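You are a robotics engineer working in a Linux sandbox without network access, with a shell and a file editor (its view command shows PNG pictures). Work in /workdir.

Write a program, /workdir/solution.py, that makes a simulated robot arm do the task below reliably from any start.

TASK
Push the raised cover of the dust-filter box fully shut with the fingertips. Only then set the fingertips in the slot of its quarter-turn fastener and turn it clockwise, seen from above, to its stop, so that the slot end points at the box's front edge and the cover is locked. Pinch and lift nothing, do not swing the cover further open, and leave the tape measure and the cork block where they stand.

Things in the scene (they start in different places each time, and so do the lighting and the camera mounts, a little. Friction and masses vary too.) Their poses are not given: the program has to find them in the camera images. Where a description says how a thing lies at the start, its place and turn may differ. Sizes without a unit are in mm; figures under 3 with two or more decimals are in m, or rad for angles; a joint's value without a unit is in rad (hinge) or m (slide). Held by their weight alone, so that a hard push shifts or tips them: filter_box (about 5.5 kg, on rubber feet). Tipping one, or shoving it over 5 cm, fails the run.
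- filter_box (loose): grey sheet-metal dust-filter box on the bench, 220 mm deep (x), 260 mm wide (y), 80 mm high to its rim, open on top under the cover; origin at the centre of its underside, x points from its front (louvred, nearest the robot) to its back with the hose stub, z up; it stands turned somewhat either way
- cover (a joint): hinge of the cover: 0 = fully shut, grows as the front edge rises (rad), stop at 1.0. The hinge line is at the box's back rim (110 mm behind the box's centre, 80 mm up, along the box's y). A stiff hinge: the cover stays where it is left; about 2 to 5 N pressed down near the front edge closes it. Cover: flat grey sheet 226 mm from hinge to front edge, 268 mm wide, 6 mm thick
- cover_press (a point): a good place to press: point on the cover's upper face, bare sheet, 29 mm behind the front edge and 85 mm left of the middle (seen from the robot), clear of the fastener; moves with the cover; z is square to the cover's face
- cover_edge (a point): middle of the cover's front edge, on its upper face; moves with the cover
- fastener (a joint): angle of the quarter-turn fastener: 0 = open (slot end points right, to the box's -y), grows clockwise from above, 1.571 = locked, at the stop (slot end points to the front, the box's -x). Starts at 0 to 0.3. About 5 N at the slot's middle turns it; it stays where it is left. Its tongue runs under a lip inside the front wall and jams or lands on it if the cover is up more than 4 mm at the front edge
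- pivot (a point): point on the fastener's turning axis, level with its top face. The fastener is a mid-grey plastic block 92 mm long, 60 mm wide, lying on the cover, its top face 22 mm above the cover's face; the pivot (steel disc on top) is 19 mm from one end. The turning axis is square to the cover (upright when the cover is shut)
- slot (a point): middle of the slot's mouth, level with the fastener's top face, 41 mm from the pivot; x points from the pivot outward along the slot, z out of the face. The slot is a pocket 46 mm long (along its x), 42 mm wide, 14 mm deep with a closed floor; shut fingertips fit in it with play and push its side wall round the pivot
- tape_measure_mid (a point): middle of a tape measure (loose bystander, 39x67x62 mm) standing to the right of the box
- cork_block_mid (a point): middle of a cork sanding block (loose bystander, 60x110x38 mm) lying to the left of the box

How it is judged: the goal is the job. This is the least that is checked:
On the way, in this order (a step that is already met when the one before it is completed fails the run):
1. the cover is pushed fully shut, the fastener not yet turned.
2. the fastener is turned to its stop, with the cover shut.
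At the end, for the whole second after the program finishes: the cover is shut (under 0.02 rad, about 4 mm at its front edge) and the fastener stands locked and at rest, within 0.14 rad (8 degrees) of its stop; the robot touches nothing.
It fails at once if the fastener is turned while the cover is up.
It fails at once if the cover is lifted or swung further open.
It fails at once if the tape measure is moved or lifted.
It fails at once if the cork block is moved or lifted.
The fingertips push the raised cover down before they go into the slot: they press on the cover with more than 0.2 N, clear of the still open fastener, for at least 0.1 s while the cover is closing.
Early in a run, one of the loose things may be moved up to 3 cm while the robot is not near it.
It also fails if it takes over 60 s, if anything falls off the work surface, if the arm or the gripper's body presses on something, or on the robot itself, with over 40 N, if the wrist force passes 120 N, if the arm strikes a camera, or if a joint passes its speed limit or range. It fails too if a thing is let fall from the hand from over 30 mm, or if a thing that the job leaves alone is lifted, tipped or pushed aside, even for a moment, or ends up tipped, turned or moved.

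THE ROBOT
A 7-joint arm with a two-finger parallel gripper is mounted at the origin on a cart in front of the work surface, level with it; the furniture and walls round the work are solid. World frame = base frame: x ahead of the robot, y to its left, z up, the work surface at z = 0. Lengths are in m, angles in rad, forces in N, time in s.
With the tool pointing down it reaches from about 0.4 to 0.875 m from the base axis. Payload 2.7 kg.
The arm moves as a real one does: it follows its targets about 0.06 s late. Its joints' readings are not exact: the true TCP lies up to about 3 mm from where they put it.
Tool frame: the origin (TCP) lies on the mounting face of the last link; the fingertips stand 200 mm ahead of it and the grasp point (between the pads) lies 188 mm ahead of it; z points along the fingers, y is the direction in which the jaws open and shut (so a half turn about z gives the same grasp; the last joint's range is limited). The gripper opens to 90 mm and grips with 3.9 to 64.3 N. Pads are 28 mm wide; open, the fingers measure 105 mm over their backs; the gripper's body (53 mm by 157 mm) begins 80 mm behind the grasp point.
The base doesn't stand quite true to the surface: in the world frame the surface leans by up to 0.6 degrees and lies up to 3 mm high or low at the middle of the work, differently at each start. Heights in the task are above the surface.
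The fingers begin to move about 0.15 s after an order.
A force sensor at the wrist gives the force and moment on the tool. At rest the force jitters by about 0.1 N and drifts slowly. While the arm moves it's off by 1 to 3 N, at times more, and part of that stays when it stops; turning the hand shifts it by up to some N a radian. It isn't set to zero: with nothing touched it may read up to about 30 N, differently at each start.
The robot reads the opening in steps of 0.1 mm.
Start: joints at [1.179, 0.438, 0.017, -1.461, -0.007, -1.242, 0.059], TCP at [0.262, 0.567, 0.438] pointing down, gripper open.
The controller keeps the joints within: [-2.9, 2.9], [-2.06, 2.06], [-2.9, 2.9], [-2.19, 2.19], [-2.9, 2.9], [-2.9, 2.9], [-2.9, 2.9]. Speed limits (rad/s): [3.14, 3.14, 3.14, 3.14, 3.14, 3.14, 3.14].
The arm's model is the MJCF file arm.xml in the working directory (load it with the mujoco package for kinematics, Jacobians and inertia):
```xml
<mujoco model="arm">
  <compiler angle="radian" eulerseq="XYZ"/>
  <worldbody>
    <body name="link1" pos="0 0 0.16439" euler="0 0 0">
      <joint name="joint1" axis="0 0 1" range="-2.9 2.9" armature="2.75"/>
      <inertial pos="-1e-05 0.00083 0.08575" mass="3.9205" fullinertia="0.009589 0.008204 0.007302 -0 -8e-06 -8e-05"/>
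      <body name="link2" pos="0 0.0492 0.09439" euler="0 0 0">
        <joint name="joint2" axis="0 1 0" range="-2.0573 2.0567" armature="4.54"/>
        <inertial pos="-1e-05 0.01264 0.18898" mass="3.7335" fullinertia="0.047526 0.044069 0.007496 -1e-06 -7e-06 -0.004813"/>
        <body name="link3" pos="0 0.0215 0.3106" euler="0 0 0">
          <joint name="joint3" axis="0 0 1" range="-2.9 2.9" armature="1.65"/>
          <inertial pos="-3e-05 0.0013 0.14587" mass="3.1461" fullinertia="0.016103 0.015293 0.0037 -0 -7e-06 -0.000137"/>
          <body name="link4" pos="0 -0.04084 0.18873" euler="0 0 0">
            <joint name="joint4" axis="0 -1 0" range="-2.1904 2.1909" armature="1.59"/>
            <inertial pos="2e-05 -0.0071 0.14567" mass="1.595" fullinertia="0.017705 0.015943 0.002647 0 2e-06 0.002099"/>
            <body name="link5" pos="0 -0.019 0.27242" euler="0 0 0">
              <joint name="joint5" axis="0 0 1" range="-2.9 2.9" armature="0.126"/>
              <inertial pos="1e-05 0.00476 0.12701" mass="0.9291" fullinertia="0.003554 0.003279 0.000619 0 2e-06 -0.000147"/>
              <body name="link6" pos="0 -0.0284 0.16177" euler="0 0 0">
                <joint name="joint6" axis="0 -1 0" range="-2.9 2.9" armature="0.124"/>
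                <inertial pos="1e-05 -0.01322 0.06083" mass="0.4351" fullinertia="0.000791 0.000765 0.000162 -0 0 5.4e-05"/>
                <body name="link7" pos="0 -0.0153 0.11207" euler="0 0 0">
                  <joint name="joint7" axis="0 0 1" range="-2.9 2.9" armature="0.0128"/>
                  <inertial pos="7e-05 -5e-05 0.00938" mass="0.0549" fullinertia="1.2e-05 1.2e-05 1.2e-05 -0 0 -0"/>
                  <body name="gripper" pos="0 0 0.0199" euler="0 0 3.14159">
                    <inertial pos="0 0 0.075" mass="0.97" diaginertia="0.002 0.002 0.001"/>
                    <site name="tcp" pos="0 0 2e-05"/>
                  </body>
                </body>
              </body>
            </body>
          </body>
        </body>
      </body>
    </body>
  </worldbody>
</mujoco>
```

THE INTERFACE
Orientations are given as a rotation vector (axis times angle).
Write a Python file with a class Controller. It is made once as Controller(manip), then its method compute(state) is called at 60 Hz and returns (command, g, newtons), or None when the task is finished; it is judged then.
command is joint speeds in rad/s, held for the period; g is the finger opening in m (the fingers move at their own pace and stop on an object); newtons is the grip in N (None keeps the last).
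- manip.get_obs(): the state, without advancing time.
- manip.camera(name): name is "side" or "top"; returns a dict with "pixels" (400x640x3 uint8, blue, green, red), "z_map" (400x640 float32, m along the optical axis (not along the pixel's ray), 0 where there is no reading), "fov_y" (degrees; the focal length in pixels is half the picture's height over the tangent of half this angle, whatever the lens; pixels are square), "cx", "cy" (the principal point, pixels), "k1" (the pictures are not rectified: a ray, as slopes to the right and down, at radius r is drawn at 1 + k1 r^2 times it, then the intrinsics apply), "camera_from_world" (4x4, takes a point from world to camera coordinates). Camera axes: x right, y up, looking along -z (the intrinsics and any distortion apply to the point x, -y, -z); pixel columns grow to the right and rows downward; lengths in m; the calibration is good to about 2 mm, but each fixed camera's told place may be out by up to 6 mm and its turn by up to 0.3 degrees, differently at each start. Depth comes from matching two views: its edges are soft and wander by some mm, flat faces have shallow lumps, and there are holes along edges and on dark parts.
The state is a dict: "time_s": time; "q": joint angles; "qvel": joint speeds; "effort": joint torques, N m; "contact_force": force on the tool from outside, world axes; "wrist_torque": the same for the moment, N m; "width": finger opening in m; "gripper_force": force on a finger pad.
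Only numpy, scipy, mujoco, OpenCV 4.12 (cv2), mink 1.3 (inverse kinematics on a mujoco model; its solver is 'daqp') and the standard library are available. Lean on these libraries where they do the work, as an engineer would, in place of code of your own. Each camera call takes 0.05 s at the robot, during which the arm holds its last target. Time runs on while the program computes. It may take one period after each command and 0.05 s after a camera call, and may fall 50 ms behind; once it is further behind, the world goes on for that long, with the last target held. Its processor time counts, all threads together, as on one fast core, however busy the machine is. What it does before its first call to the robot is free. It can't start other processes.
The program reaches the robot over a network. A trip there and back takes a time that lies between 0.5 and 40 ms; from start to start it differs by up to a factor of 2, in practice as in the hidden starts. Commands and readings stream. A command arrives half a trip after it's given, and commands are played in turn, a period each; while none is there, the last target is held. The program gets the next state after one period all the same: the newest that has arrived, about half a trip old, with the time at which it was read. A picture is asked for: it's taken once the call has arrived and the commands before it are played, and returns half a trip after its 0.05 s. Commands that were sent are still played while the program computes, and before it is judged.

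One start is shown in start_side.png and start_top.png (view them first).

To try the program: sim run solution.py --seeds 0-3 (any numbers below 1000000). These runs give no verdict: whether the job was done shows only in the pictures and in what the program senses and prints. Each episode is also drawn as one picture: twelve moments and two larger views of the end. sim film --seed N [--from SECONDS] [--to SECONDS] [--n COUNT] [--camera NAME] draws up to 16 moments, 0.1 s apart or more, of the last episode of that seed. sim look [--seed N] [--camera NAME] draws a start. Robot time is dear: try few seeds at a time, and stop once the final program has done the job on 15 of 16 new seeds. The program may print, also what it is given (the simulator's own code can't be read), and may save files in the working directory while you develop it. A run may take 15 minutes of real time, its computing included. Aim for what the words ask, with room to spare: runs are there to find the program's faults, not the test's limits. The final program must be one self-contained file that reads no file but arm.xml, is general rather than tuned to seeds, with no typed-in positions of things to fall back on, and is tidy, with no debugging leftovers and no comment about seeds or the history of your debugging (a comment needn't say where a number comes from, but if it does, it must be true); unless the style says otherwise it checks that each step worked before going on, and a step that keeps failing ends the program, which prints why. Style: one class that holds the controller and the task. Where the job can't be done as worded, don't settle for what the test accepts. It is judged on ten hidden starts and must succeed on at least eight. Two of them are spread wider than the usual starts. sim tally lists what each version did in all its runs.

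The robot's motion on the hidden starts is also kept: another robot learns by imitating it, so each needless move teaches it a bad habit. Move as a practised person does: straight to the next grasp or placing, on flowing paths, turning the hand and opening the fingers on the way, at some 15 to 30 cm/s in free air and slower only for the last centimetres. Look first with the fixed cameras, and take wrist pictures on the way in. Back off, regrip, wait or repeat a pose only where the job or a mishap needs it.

View /workdir/start_side.png

View /workdir/start_top.png

```bash
cd /workdir; ls -la; sim --help; nproc; python -V
```

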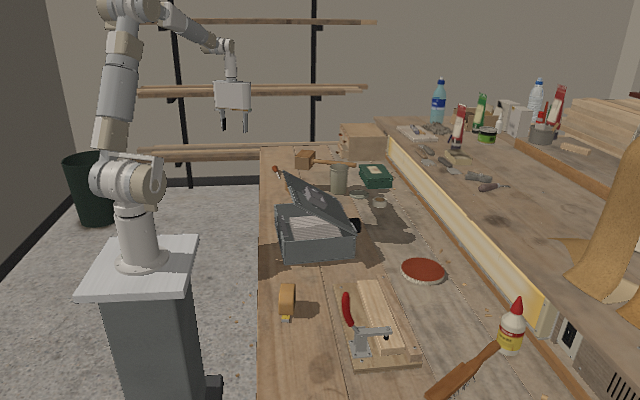

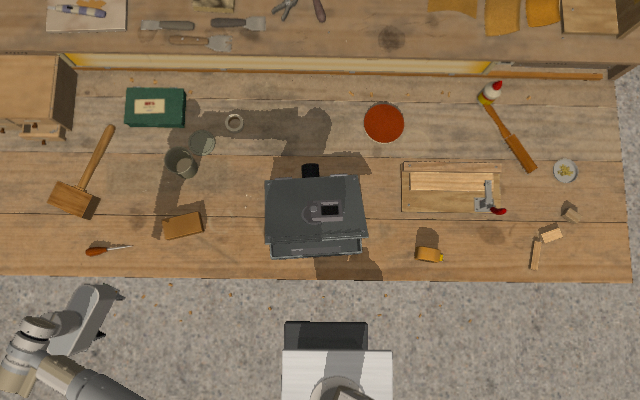

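```text
total 772
drwxr-xr-x  3 agent agent   4096 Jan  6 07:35 .
drwxr-xr-x 23 root  root    4096 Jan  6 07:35 ..
-rw-r--r--  1 agent agent   2393 Jan  1  1970 arm.xml
drwxr-xr-x  2 agent agent   4096 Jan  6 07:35 pics
-rw-r--r--  1 agent agent 382084 Jan  1  1970 start_side.png
-rw-r--r--  1 agent agent 385780 Jan  1  1970 start_top.png
usage: sim [-h] {run,look,film,tally} ...

positional arguments:
  {run,look,film,tally}

options:
  -h, --help            show this help message and exit
4
Python 3.13.15
```

```bash
cd /workdir; sim run --help; sim look --help; sim film --help; mkdir -p data; cat > grab.py <<'E'
import pickle, time, numpy as np, os
class Controller:
    def __init__(s, m):
        s.m=m; s.d=[]; s.n=0
    def compute(s, st):
        if s.n%60==0:
            s.d.append(dict(st=st, top=s.m.camera('top'), side=s.m.camera('side')))
            print(st['time_s'])
        s.n+=1
        if s.n>181:
            print(st)
            pickle.dump(s.d, open('/workdir/data/g_%d.pkl'%(time.time()*1000),'wb')); return None
        return np.zeros(7), 0.0, None
E
sim run grab.py --seeds 0-5; ls data pics
```

```text
usage: sim run [-h] [--seeds SEEDS] [--film] program

positional arguments:
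  program

options:
  -h, --help     show this help message and exit
  --seeds SEEDS
  --film
usage: sim look [-h] [--seed SEED] [--camera CAMERA]

options:
  -h, --help       show this help message and exit
  --seed SEED
  --camera CAMERA
usage: sim film [-h] [--seed SEED] [--from START] [--to STOP] [--n N]
                [--camera CAMERA]

options:
  -h, --help       show this help message and exit
  --seed SEED
  --from START
  --to STOP
  --n N
  --camera CAMERA
seed 0: ran (4.82 s)
  peaks (forces smoothed over 0.04 s; joint_speed as a share of its limit): {'wrist_N': 0.02, 'joint_speed': 0.0}
  printed:
    0.0
    1.1167
    2.2417
    3.3667
    {'time_s': 3.5083, 'q': array([ 1.17910615,  0.43926486,  0.01654493, -1.46225832, -0.00725991,
           -1.24183002,  0.05851255]), 'qvel': array([ 0.00013451, -0.00016924,  0.00059408,  0.00131415, -0.00091039,
           -0.00229662, -0.00024608]), 'effort': array([-4.74603880e-02, -4.09651826e+01, -1.06995931e+00,  1.13941842e+01,
           -5.44502543e-01, -1.28530937e-02,  1.00404734e-03]), 'contact_force': array([ 2.79954829,  4.96991339, -8.3962036 ]), 'wrist_torque': array([ 0.11291247, -0.16534063, -0.04703535]), 'gripper_force': 0.0, 'width': 0.000516}
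seed 1: ran (4.82 s)
  peaks (forces smoothed over 0.04 s; joint_speed as a share of its limit): {'wrist_N': 0.02, 'joint_speed': 0.0}
  printed:
    0.0
    1.1167
    2.2417
    3.3667
    {'time_s': 3.5083, 'q': array([ 1.17908404,  0.4392594 ,  0.01655782, -1.4622724 , -0.00725722,
           -1.24177837,  0.05848557]), 'qvel': array([-2.32836985e-04, -3.01385204e-04,  4.22696015e-04, -8.56729160e-05,
           -1.07481668e-03, -1.87085558e-03, -1.20596831e-04]), 'effort': array([-2.35234292e-01, -4.05893110e+01, -1.10264753e+00,  1.73900427e+01,
           -5.70862666e-01,  2.11464270e-02,  6.50479564e-03]), 'contact_force': array([ 0.50085094, -4.7357491 , -2.17343569]), 'wrist_torque': array([-0.04903898,  0.01710539, -0.05691738]), 'gripper_force': 0.0, 'width': 0.000516}
seed 2: ran (4.82 s)
  peaks (forces smoothed over 0.04 s; joint_speed as a share of its limit): {'wrist_N': 0.02, 'joint_speed': 0.0}
  printed:
    0.0
    1.1167
    2.2417
    3.3667
    {'time_s': 3.5083, 'q': array([ 1.17912607,  0.43926205,  0.01654578, -1.46224357, -0.00725648,
           -1.24183366,  0.05849527]), 'qvel': array([-4.61706896e-04, -1.96116027e-04,  5.52768663e-05, -5.41945462e-04,
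           -6.84493900e-04,  1.46124218e-03, -4.69836805e-04]), 'effort': array([-2.02977978e-02, -2.87184732e+01, -1.07104032e+00,  1.13932917e+01,
           -5.38929858e-01, -1.66765629e-02,  2.51509691e-03]), 'contact_force': array([-0.09233939, -1.75290045, -6.99052219]), 'wrist_torque': array([ 0.07090046,  0.09955959, -0.02650329]), 'gripper_force': 0.0, 'width': 0.000516}
seed 3: ran (4.85 s)
  peaks (forces smoothed over 0.04 s; joint_speed as a share of its limit): {'wrist_N': 0.01, 'joint_speed': 0.0}
  printed:
    0.0
    1.125
    2.25
    3.3833
    {'time_s': 3.5333, 'q': array([ 1.17907581,  0.43925669,  0.0165367 , -1.46226289, -0.00729831,
           -1.24179907,  0.05850271]), 'qvel': array([-6.61069986e-05, -4.29257265e-04,  2.15998099e-04, -1.78124629e-04,
           -9.96505269e-05, -9.18112596e-04,  1.66489198e-04]), 'effort': array([ 2.61385520e-01, -2.87171822e+01, -9.59702101e-01,  1.73392278e+01,
           -4.95543344e-01, -3.03765738e-02,  3.70345332e-03]), 'contact_force': array([ 2.35722509, -0.07629644,  0.3478791 ]), 'wrist_torque': array([ 0.00750048, -0.03996644, -0.01761319]), 'gripper_force': 0.0, 'width': 0.000516}
seed 4: ran (4.84 s)
  peaks (forces smoothed over 0.04 s; joint_speed as a share of its limit): {'wrist_N': 0.02, 'joint_speed': 0.0}
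  printed:
    0.0
    1.1167
    2.25
    3.375
    {'time_s': 3.525, 'q': array([ 1.17911493,  0.43923865,  0.01656232, -1.46225298, -0.00726807,
           -1.24180585,  0.05850309]), 'qvel': array([-2.57986282e-04, -6.88523731e-04, -2.35825221e-04,  9.23511386e-04,
           -6.46275680e-06, -3.15616448e-04, -1.84525663e-04]), 'effort': array([-1.55044996e-01, -4.05592561e+01, -1.08879078e+00,  1.14367990e+01,
           -5.29847465e-01, -2.11764220e-02,  3.79929150e-03]), 'contact_force': array([-5.94765529, -0.63739404, -1.68705011]), 'wrist_torque': array([ 0.00227339,  0.18420592, -0.07255209]), 'gripper_force': 0.0, 'width': 0.000516}
seed 5: ran (4.84 s)
  peaks (forces smoothed over 0.04 s; joint_speed as a share of its limit): {'wrist_N': 0.02, 'joint_speed': 0.0}
  printed:
    0.0
    1.1167
    2.25
    3.375
    {'time_s': 3.525, 'q': array([ 1.17908282,  0.43926485,  0.01650824, -1.46223813, -0.0073083 ,
           -1.24181251,  0.05844733]), 'qvel': array([ 0.00039341,  0.00025219,  0.00046411, -0.00049758, -0.00110553,
            0.00142865, -0.00071053]), 'effort': array([-8.02140034e-02, -4.11130480e+01, -1.09455561e+00,  1.13747288e+01,
           -5.44034926e-01, -2.97996775e-02,  1.29665893e-02]), 'contact_force': array([ 1.03721266, -5.71757064, -1.29010205]), 'wrist_torque': array([-0.35770926, -0.10976318,  0.24686874]), 'gripper_force': 0.0, 'width': 0.000516}
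seed 0 drawn, picture: /workdir/pics/film_6_0.png
seed 1 drawn, picture: /workdir/pics/film_6_1.png
seed 2 drawn, picture: /workdir/pics/film_6_2.png
seed 3 drawn, picture: /workdir/pics/film_6_3.png
seed 4 drawn, picture: /workdir/pics/film_6_4.png
seed 5 drawn, picture: /workdir/pics/film_6_5.png
6 run
data:
g_1799220960434.pkl
g_1799220960601.pkl
g_1799220960626.pkl
g_1799220960829.pkl
g_1799220969665.pkl
g_1799220969819.pkl

pics:
film_6_0.png
film_6_1.png
film_6_2.png
film_6_3.png
film_6_4.png
film_6_5.png
```

```bash
cd /workdir; cat > v.py <<'E'
import pickle,glob,numpy as np,cv2
np.set_printoptions(precision=4,suppress=True,linewidth=150)
def cloud(c):
    z=c['z_map'];h,w=z.shape;f=h/2/np.tan(np.radians(c['fov_y'])/2)
    u,v=np.meshgrid(np.arange(w),np.arange(h))
    xd=(u-c['cx'])/f;yd=(v-c['cy'])/f;x,y=xd,yd
    for _ in range(8):
        s=1+c['k1']*(x*x+y*y);x=xd/s;y=yd/s
    P=np.stack([x*z,-y*z,-z],-1);T=np.linalg.inv(c['camera_from_world'])
    return P@T[:3,:3].T+T[:3,3]
if __name__=='__main__':
  rows=[]
  for f in sorted(glob.glob('data/g_*')):
    d=pickle.load(open(f,'rb'))
    for n in('top','side'):
        c=d[0][n];print(n,{k:v for k,v in c.items() if k not in('pixels','z_map','camera_from_world')},np.linalg.inv(c['camera_from_world'])[:3,3],np.linalg.inv(c['camera_from_world'])[:3,2])
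    r=[]
    for i in (0,3):
        r.append(cv2.resize(d[i]['top']['pixels'][140:290,240:400],None,fx=3,fy=3,interpolation=cv2.INTER_CUBIC))
    P=cloud(d[0]['top']);z=cv2.applyColorMap(np.clip(P[...,2]/.26*255,0,255).astype('u1'),cv2.COLORMAP_TURBO);z[d[0]['top']['z_map']==0]=0
    r.append(cv2.resize(z[140:290,240:400],None,fx=3,fy=3,interpolation=0))
    r.append(cv2.resize(d[0]['side']['pixels'][140:290,240:400],None,fx=3,fy=3,interpolation=cv2.INTER_CUBIC))
    rows.append(np.hstack(r))
  cv2.imwrite('a.png',np.vstack(rows[:3]));cv2.imwrite('b.png',np.vstack(rows[3:]))
E
python v.py
```

View /workdir/a.png

View /workdir/b.png

View /workdir/pics/film_6_0.png

```text
top {'fov_y': 44.288657527210084, 'cx': 311.54393915717094, 'cy': 196.5425435900736, 'k1': -0.0186080192165368} [0.3668 0.1008 1.4446] [-0.1502 -0.0038  0.9887]
side {'fov_y': 51.49111397722547, 'cx': 315.15035112847704, 'cy': 196.5311660765819, 'k1': -0.06494769912040213} [ 0.3796 -1.1033  0.6779] [-0.1271 -0.905   0.4059]
top {'fov_y': 44.288657527210084, 'cx': 311.54393915717094, 'cy': 196.5425435900736, 'k1': -0.0186080192165368} [0.35   0.0804 1.4652] [-0.148  -0.0096  0.9889]
side {'fov_y': 51.49111397722547, 'cx': 315.15035112847704, 'cy': 196.5311660765819, 'k1': -0.06494769912040213} [ 0.401  -1.1044  0.691 ] [-0.1216 -0.9079  0.4011]
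top {'fov_y': 44.288657527210084, 'cx': 311.54393915717094, 'cy': 196.5425435900736, 'k1': -0.0186080192165368} [0.3782 0.0989 1.4387] [-0.1178  0.0072  0.993 ]
side {'fov_y': 51.49111397722547, 'cx': 315.15035112847704, 'cy': 196.5311660765819, 'k1': -0.06494769912040213} [ 0.403  -1.0941  0.7068] [-0.1109 -0.8897  0.4428]
top {'fov_y': 44.288657527210084, 'cx': 311.54393915717094, 'cy': 196.5425435900736, 'k1': -0.0186080192165368} [0.3533 0.086  1.4568] [-0.1431 -0.0055  0.9897]
side {'fov_y': 51.49111397722547, 'cx': 315.15035112847704, 'cy': 196.5311660765819, 'k1': -0.06494769912040213} [ 0.3723 -1.104   0.6893] [-0.1393 -0.8963  0.421 ]
top {'fov_y': 44.288657527210084, 'cx': 311.54393915717094, 'cy': 196.5425435900736, 'k1': -0.0186080192165368} [0.3432 0.0839 1.4631] [-0.1576 -0.0043  0.9875]
side {'fov_y': 51.49111397722547, 'cx': 315.15035112847704, 'cy': 196.5311660765819, 'k1': -0.06494769912040213} [ 0.4082 -1.1106  0.6798] [-0.1011 -0.9096  0.403 ]
top {'fov_y': 44.288657527210084, 'cx': 311.54393915717094, 'cy': 196.5425435900736, 'k1': -0.0186080192165368} [0.3769 0.0988 1.438 ] [-0.1464  0.0107  0.9892]
side {'fov_y': 51.49111397722547, 'cx': 315.15035112847704, 'cy': 196.5311660765819, 'k1': -0.06494769912040213} [ 0.3903 -1.092   0.7117] [-0.1314 -0.8958  0.4246]
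```

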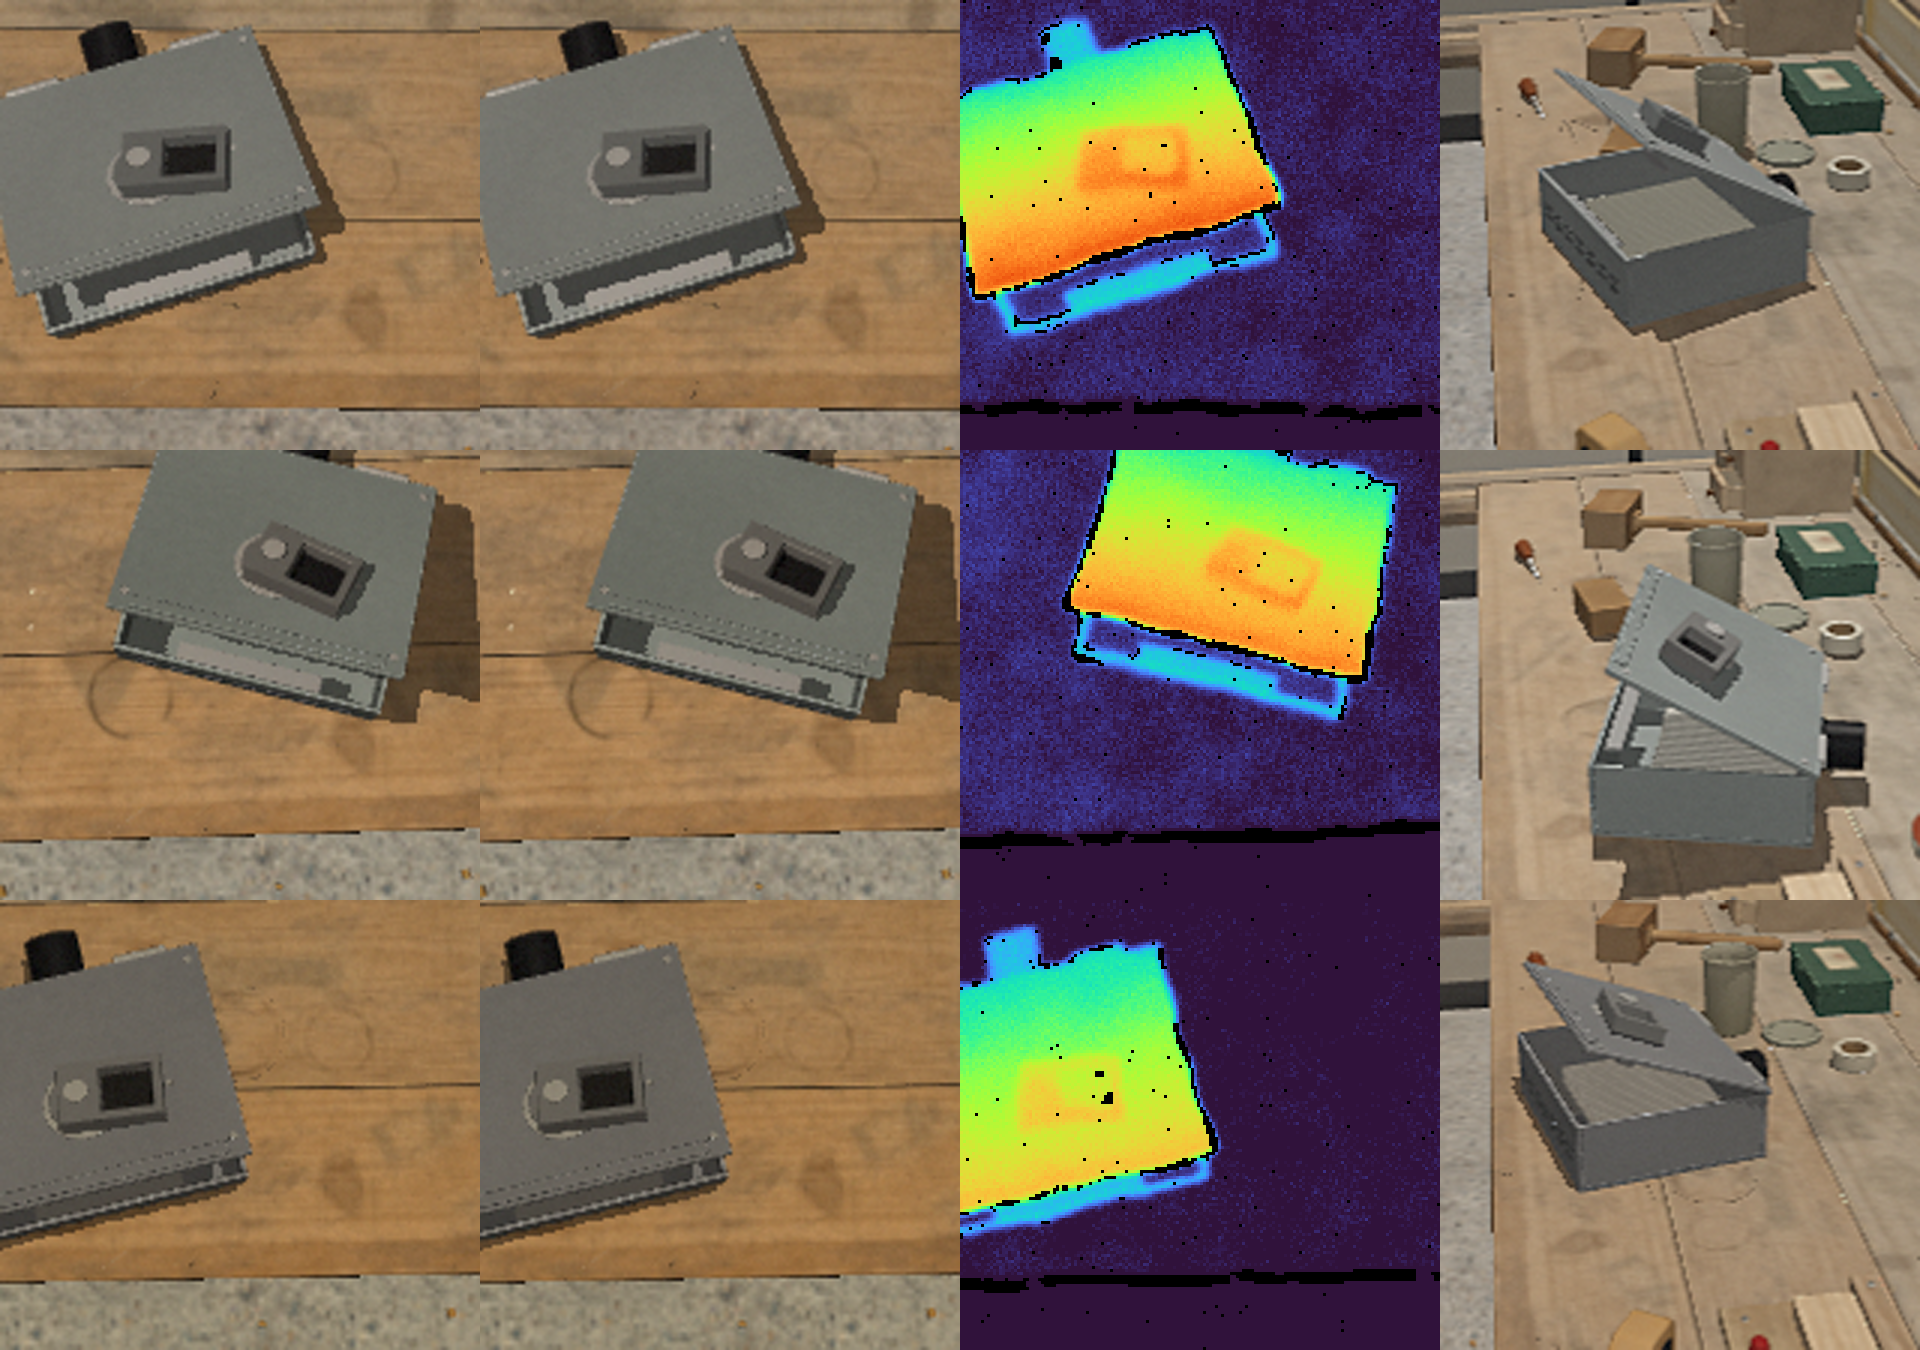

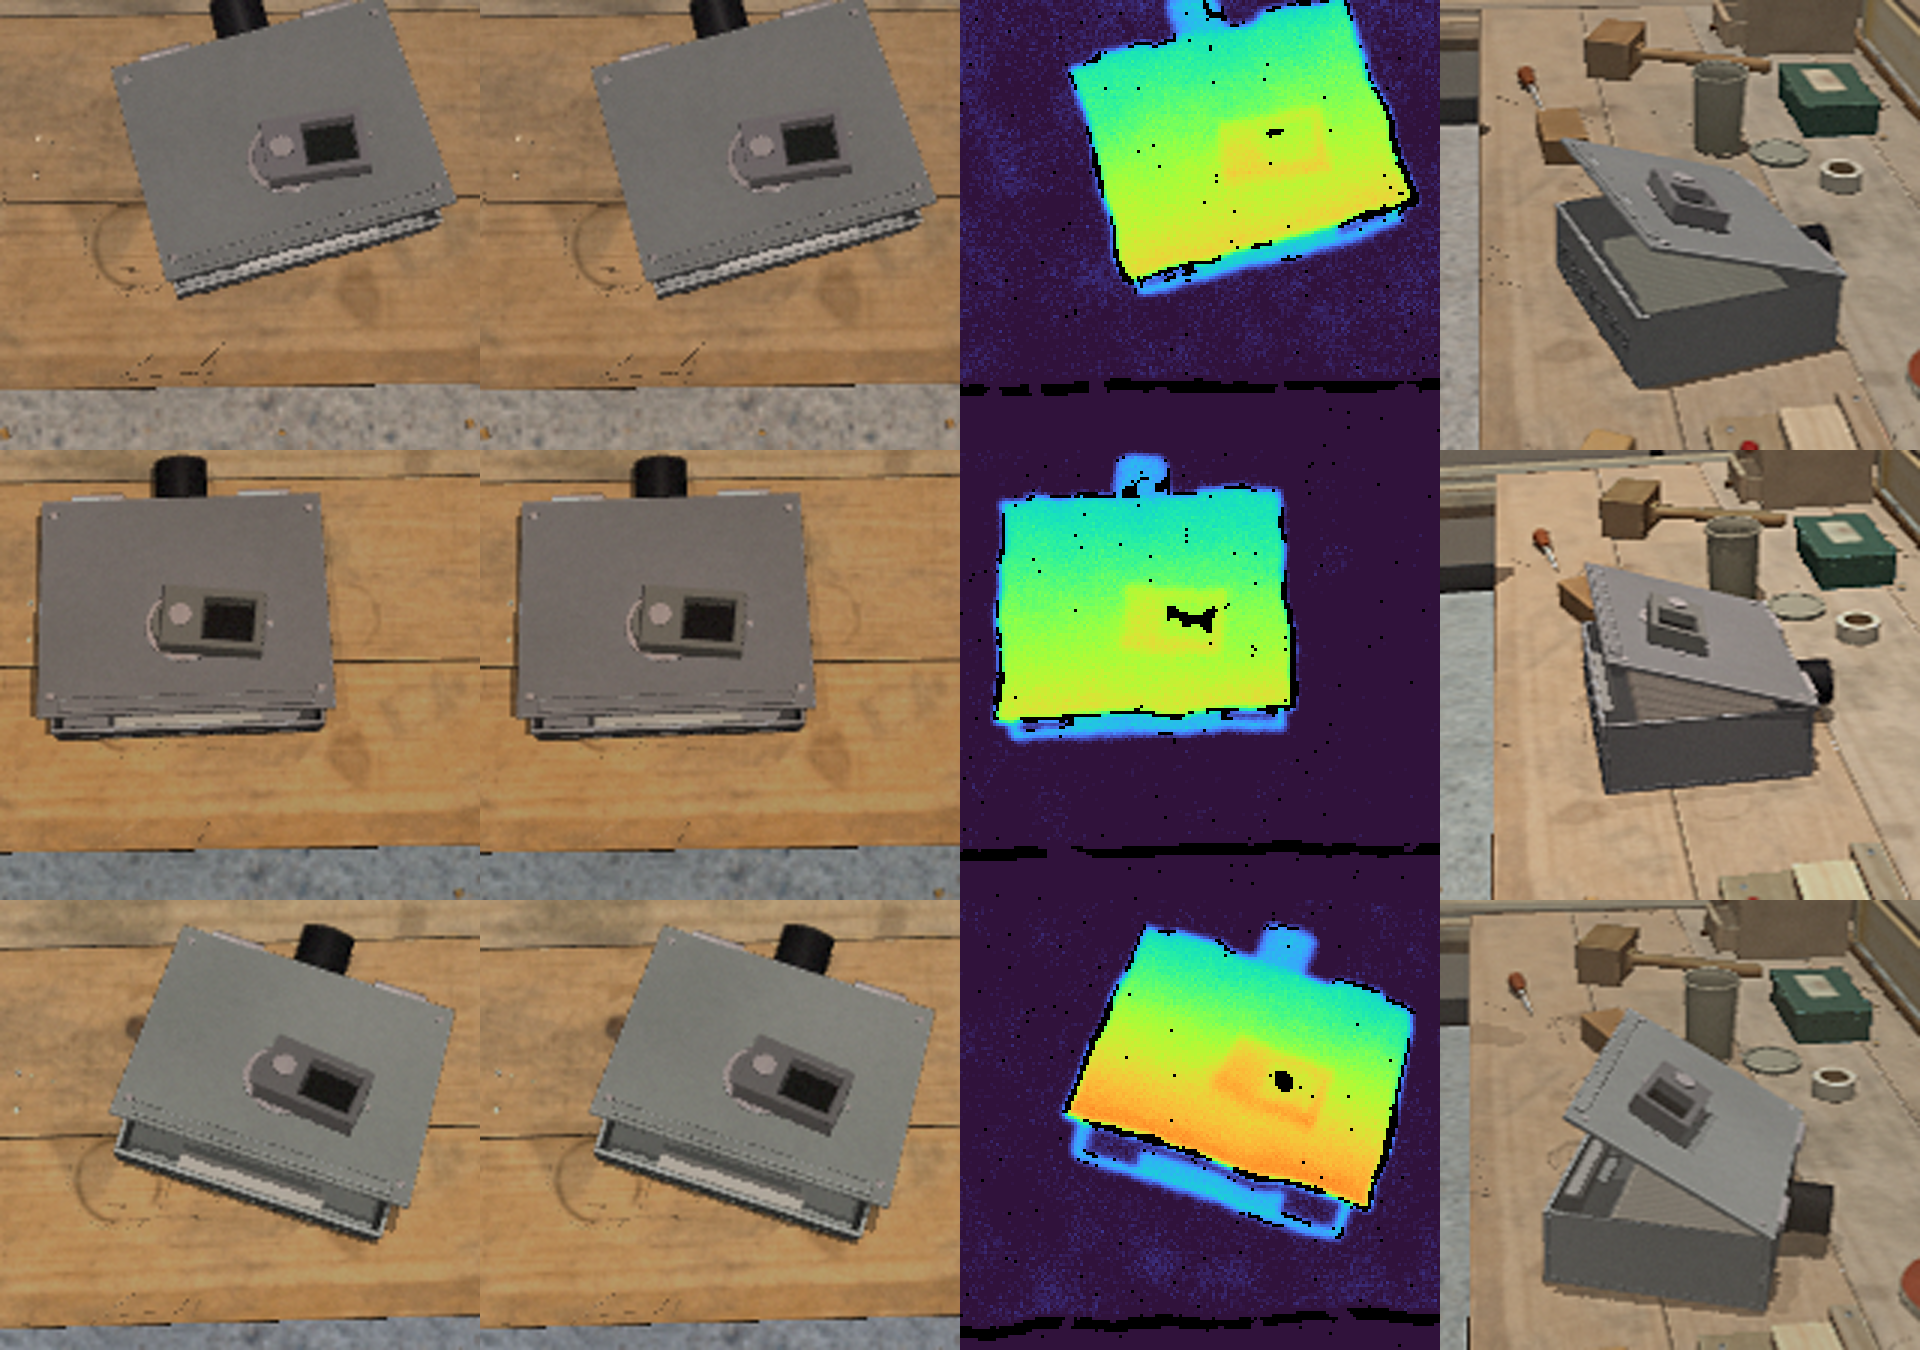

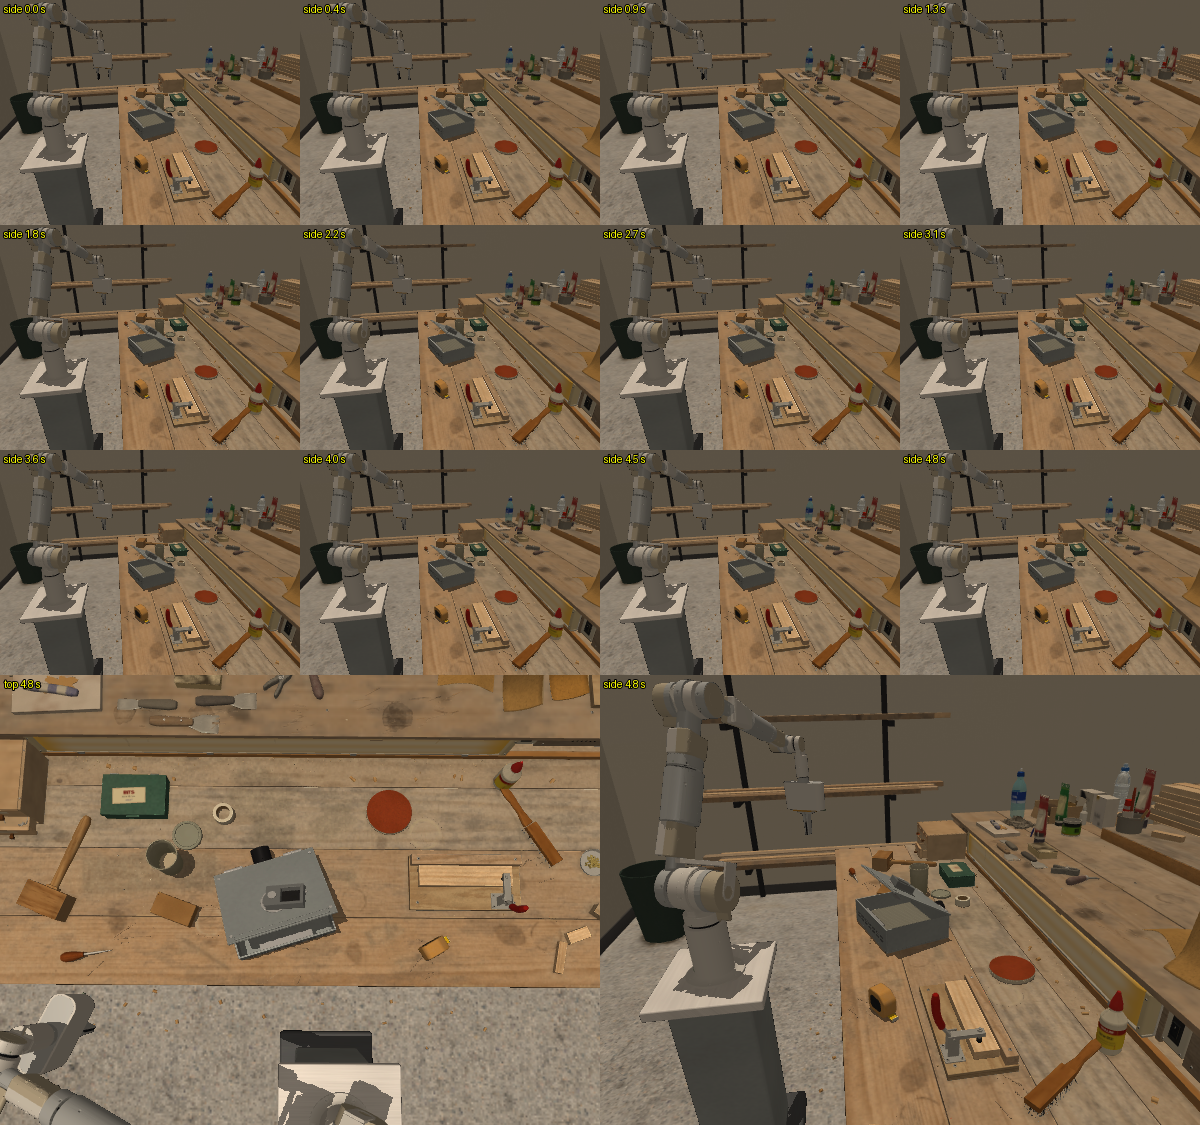

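```bash
cd /workdir; cat > v2.py <<'E'
from v import *
import mujoco
m=mujoco.MjModel.from_xml_path('arm.xml');D=mujoco.MjData(m)
rows=[]
for f in sorted(glob.glob('data/g_*')):
    d=pickle.load(open(f,'rb'));r=[]
    for n in('top','side'):
        P=cloud(d[0][n]);ok=(d[0][n]['z_map']>0)&(abs(P[...,2])<.03)&(P[...,0]>.38)&(P[...,0]<.85)&(abs(P[...,1])<.5)
        p=P[ok];A=np.c_[p[:,0]-.55,p[:,1],np.ones(len(p))];k=np.ones(len(p),bool)
        for _ in range(4):
            c=np.linalg.lstsq(A[k],p[k,2],rcond=None)[0];e=p[:,2]-A@c;k=abs(e)<.006
        print(n,np.degrees(c[:2]),c[2]*1000,e[k].std()*1000,end=' | ')
        E=P[...,2]-(c[0]*(P[...,0]-.55)+c[1]*P[...,1]+c[2])
        r.append(cv2.applyColorMap(np.clip(128+E/.01*128,0,255).astype('u1'),cv2.COLORMAP_TURBO))
    print()
    r.append(cv2.absdiff(d[0]['top']['pixels'],d[3]['top']['pixels'])*3)
    rows.append(np.hstack(r))
cv2.imwrite('a.png',np.vstack(rows)[:,:])
D.qpos[:]=d[0]['st']['q'];mujoco.mj_kinematics(m,D);print(D.site_xpos,D.site_xmat.reshape(3,3))
cv2.imwrite('b.png',np.hstack([cv2.resize(d[i]['side']['pixels'][20:160,180:290],None,fx=6,fy=6,interpolation=cv2.INTER_CUBIC) for i in (0,3)]))
E
python v2.py
```

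View /workdir/a.png

View /workdir/b.png

```text
top [-0.0709  0.3032] 4.86293213149637 2.884876564711466 | side [-0.2553  0.4929] 1.7986893072030186 2.1801529555022667 | 
top [0.2865 0.4896] 5.438697216988778 2.9119862966901455 | side [0.2746 0.6787] 0.3187767721877882 2.1624562397045723 | 
top [-0.572   0.1809] -1.9333618574159224 2.8746389849122282 | side [-0.5595 -0.1108] -1.8641832673582792 2.0761131044226455 | 
top [ 0.4602 -0.0867] 1.6323124268462055 2.8982977764132904 | side [ 0.6471 -0.0884] -7.398839305687349 2.0908392007108003 | 
top [0.0497 0.416 ] -5.403272117906024 2.903767131341608 | side [0.1786 0.651 ] 1.216954936739989 2.1512125381129836 | 
top [-0.5137 -0.0744] -0.8661294101185 2.9034921356972414 | side [-0.5128  0.0992] 2.8144999081992705 2.1889396019751914 | 
[[0.2621 0.5673 0.4373]] [[ 0.4194  0.9078 -0.0008]
 [ 0.9078 -0.4194 -0.0015]
 [-0.0017 -0.0001 -1.    ]]
```

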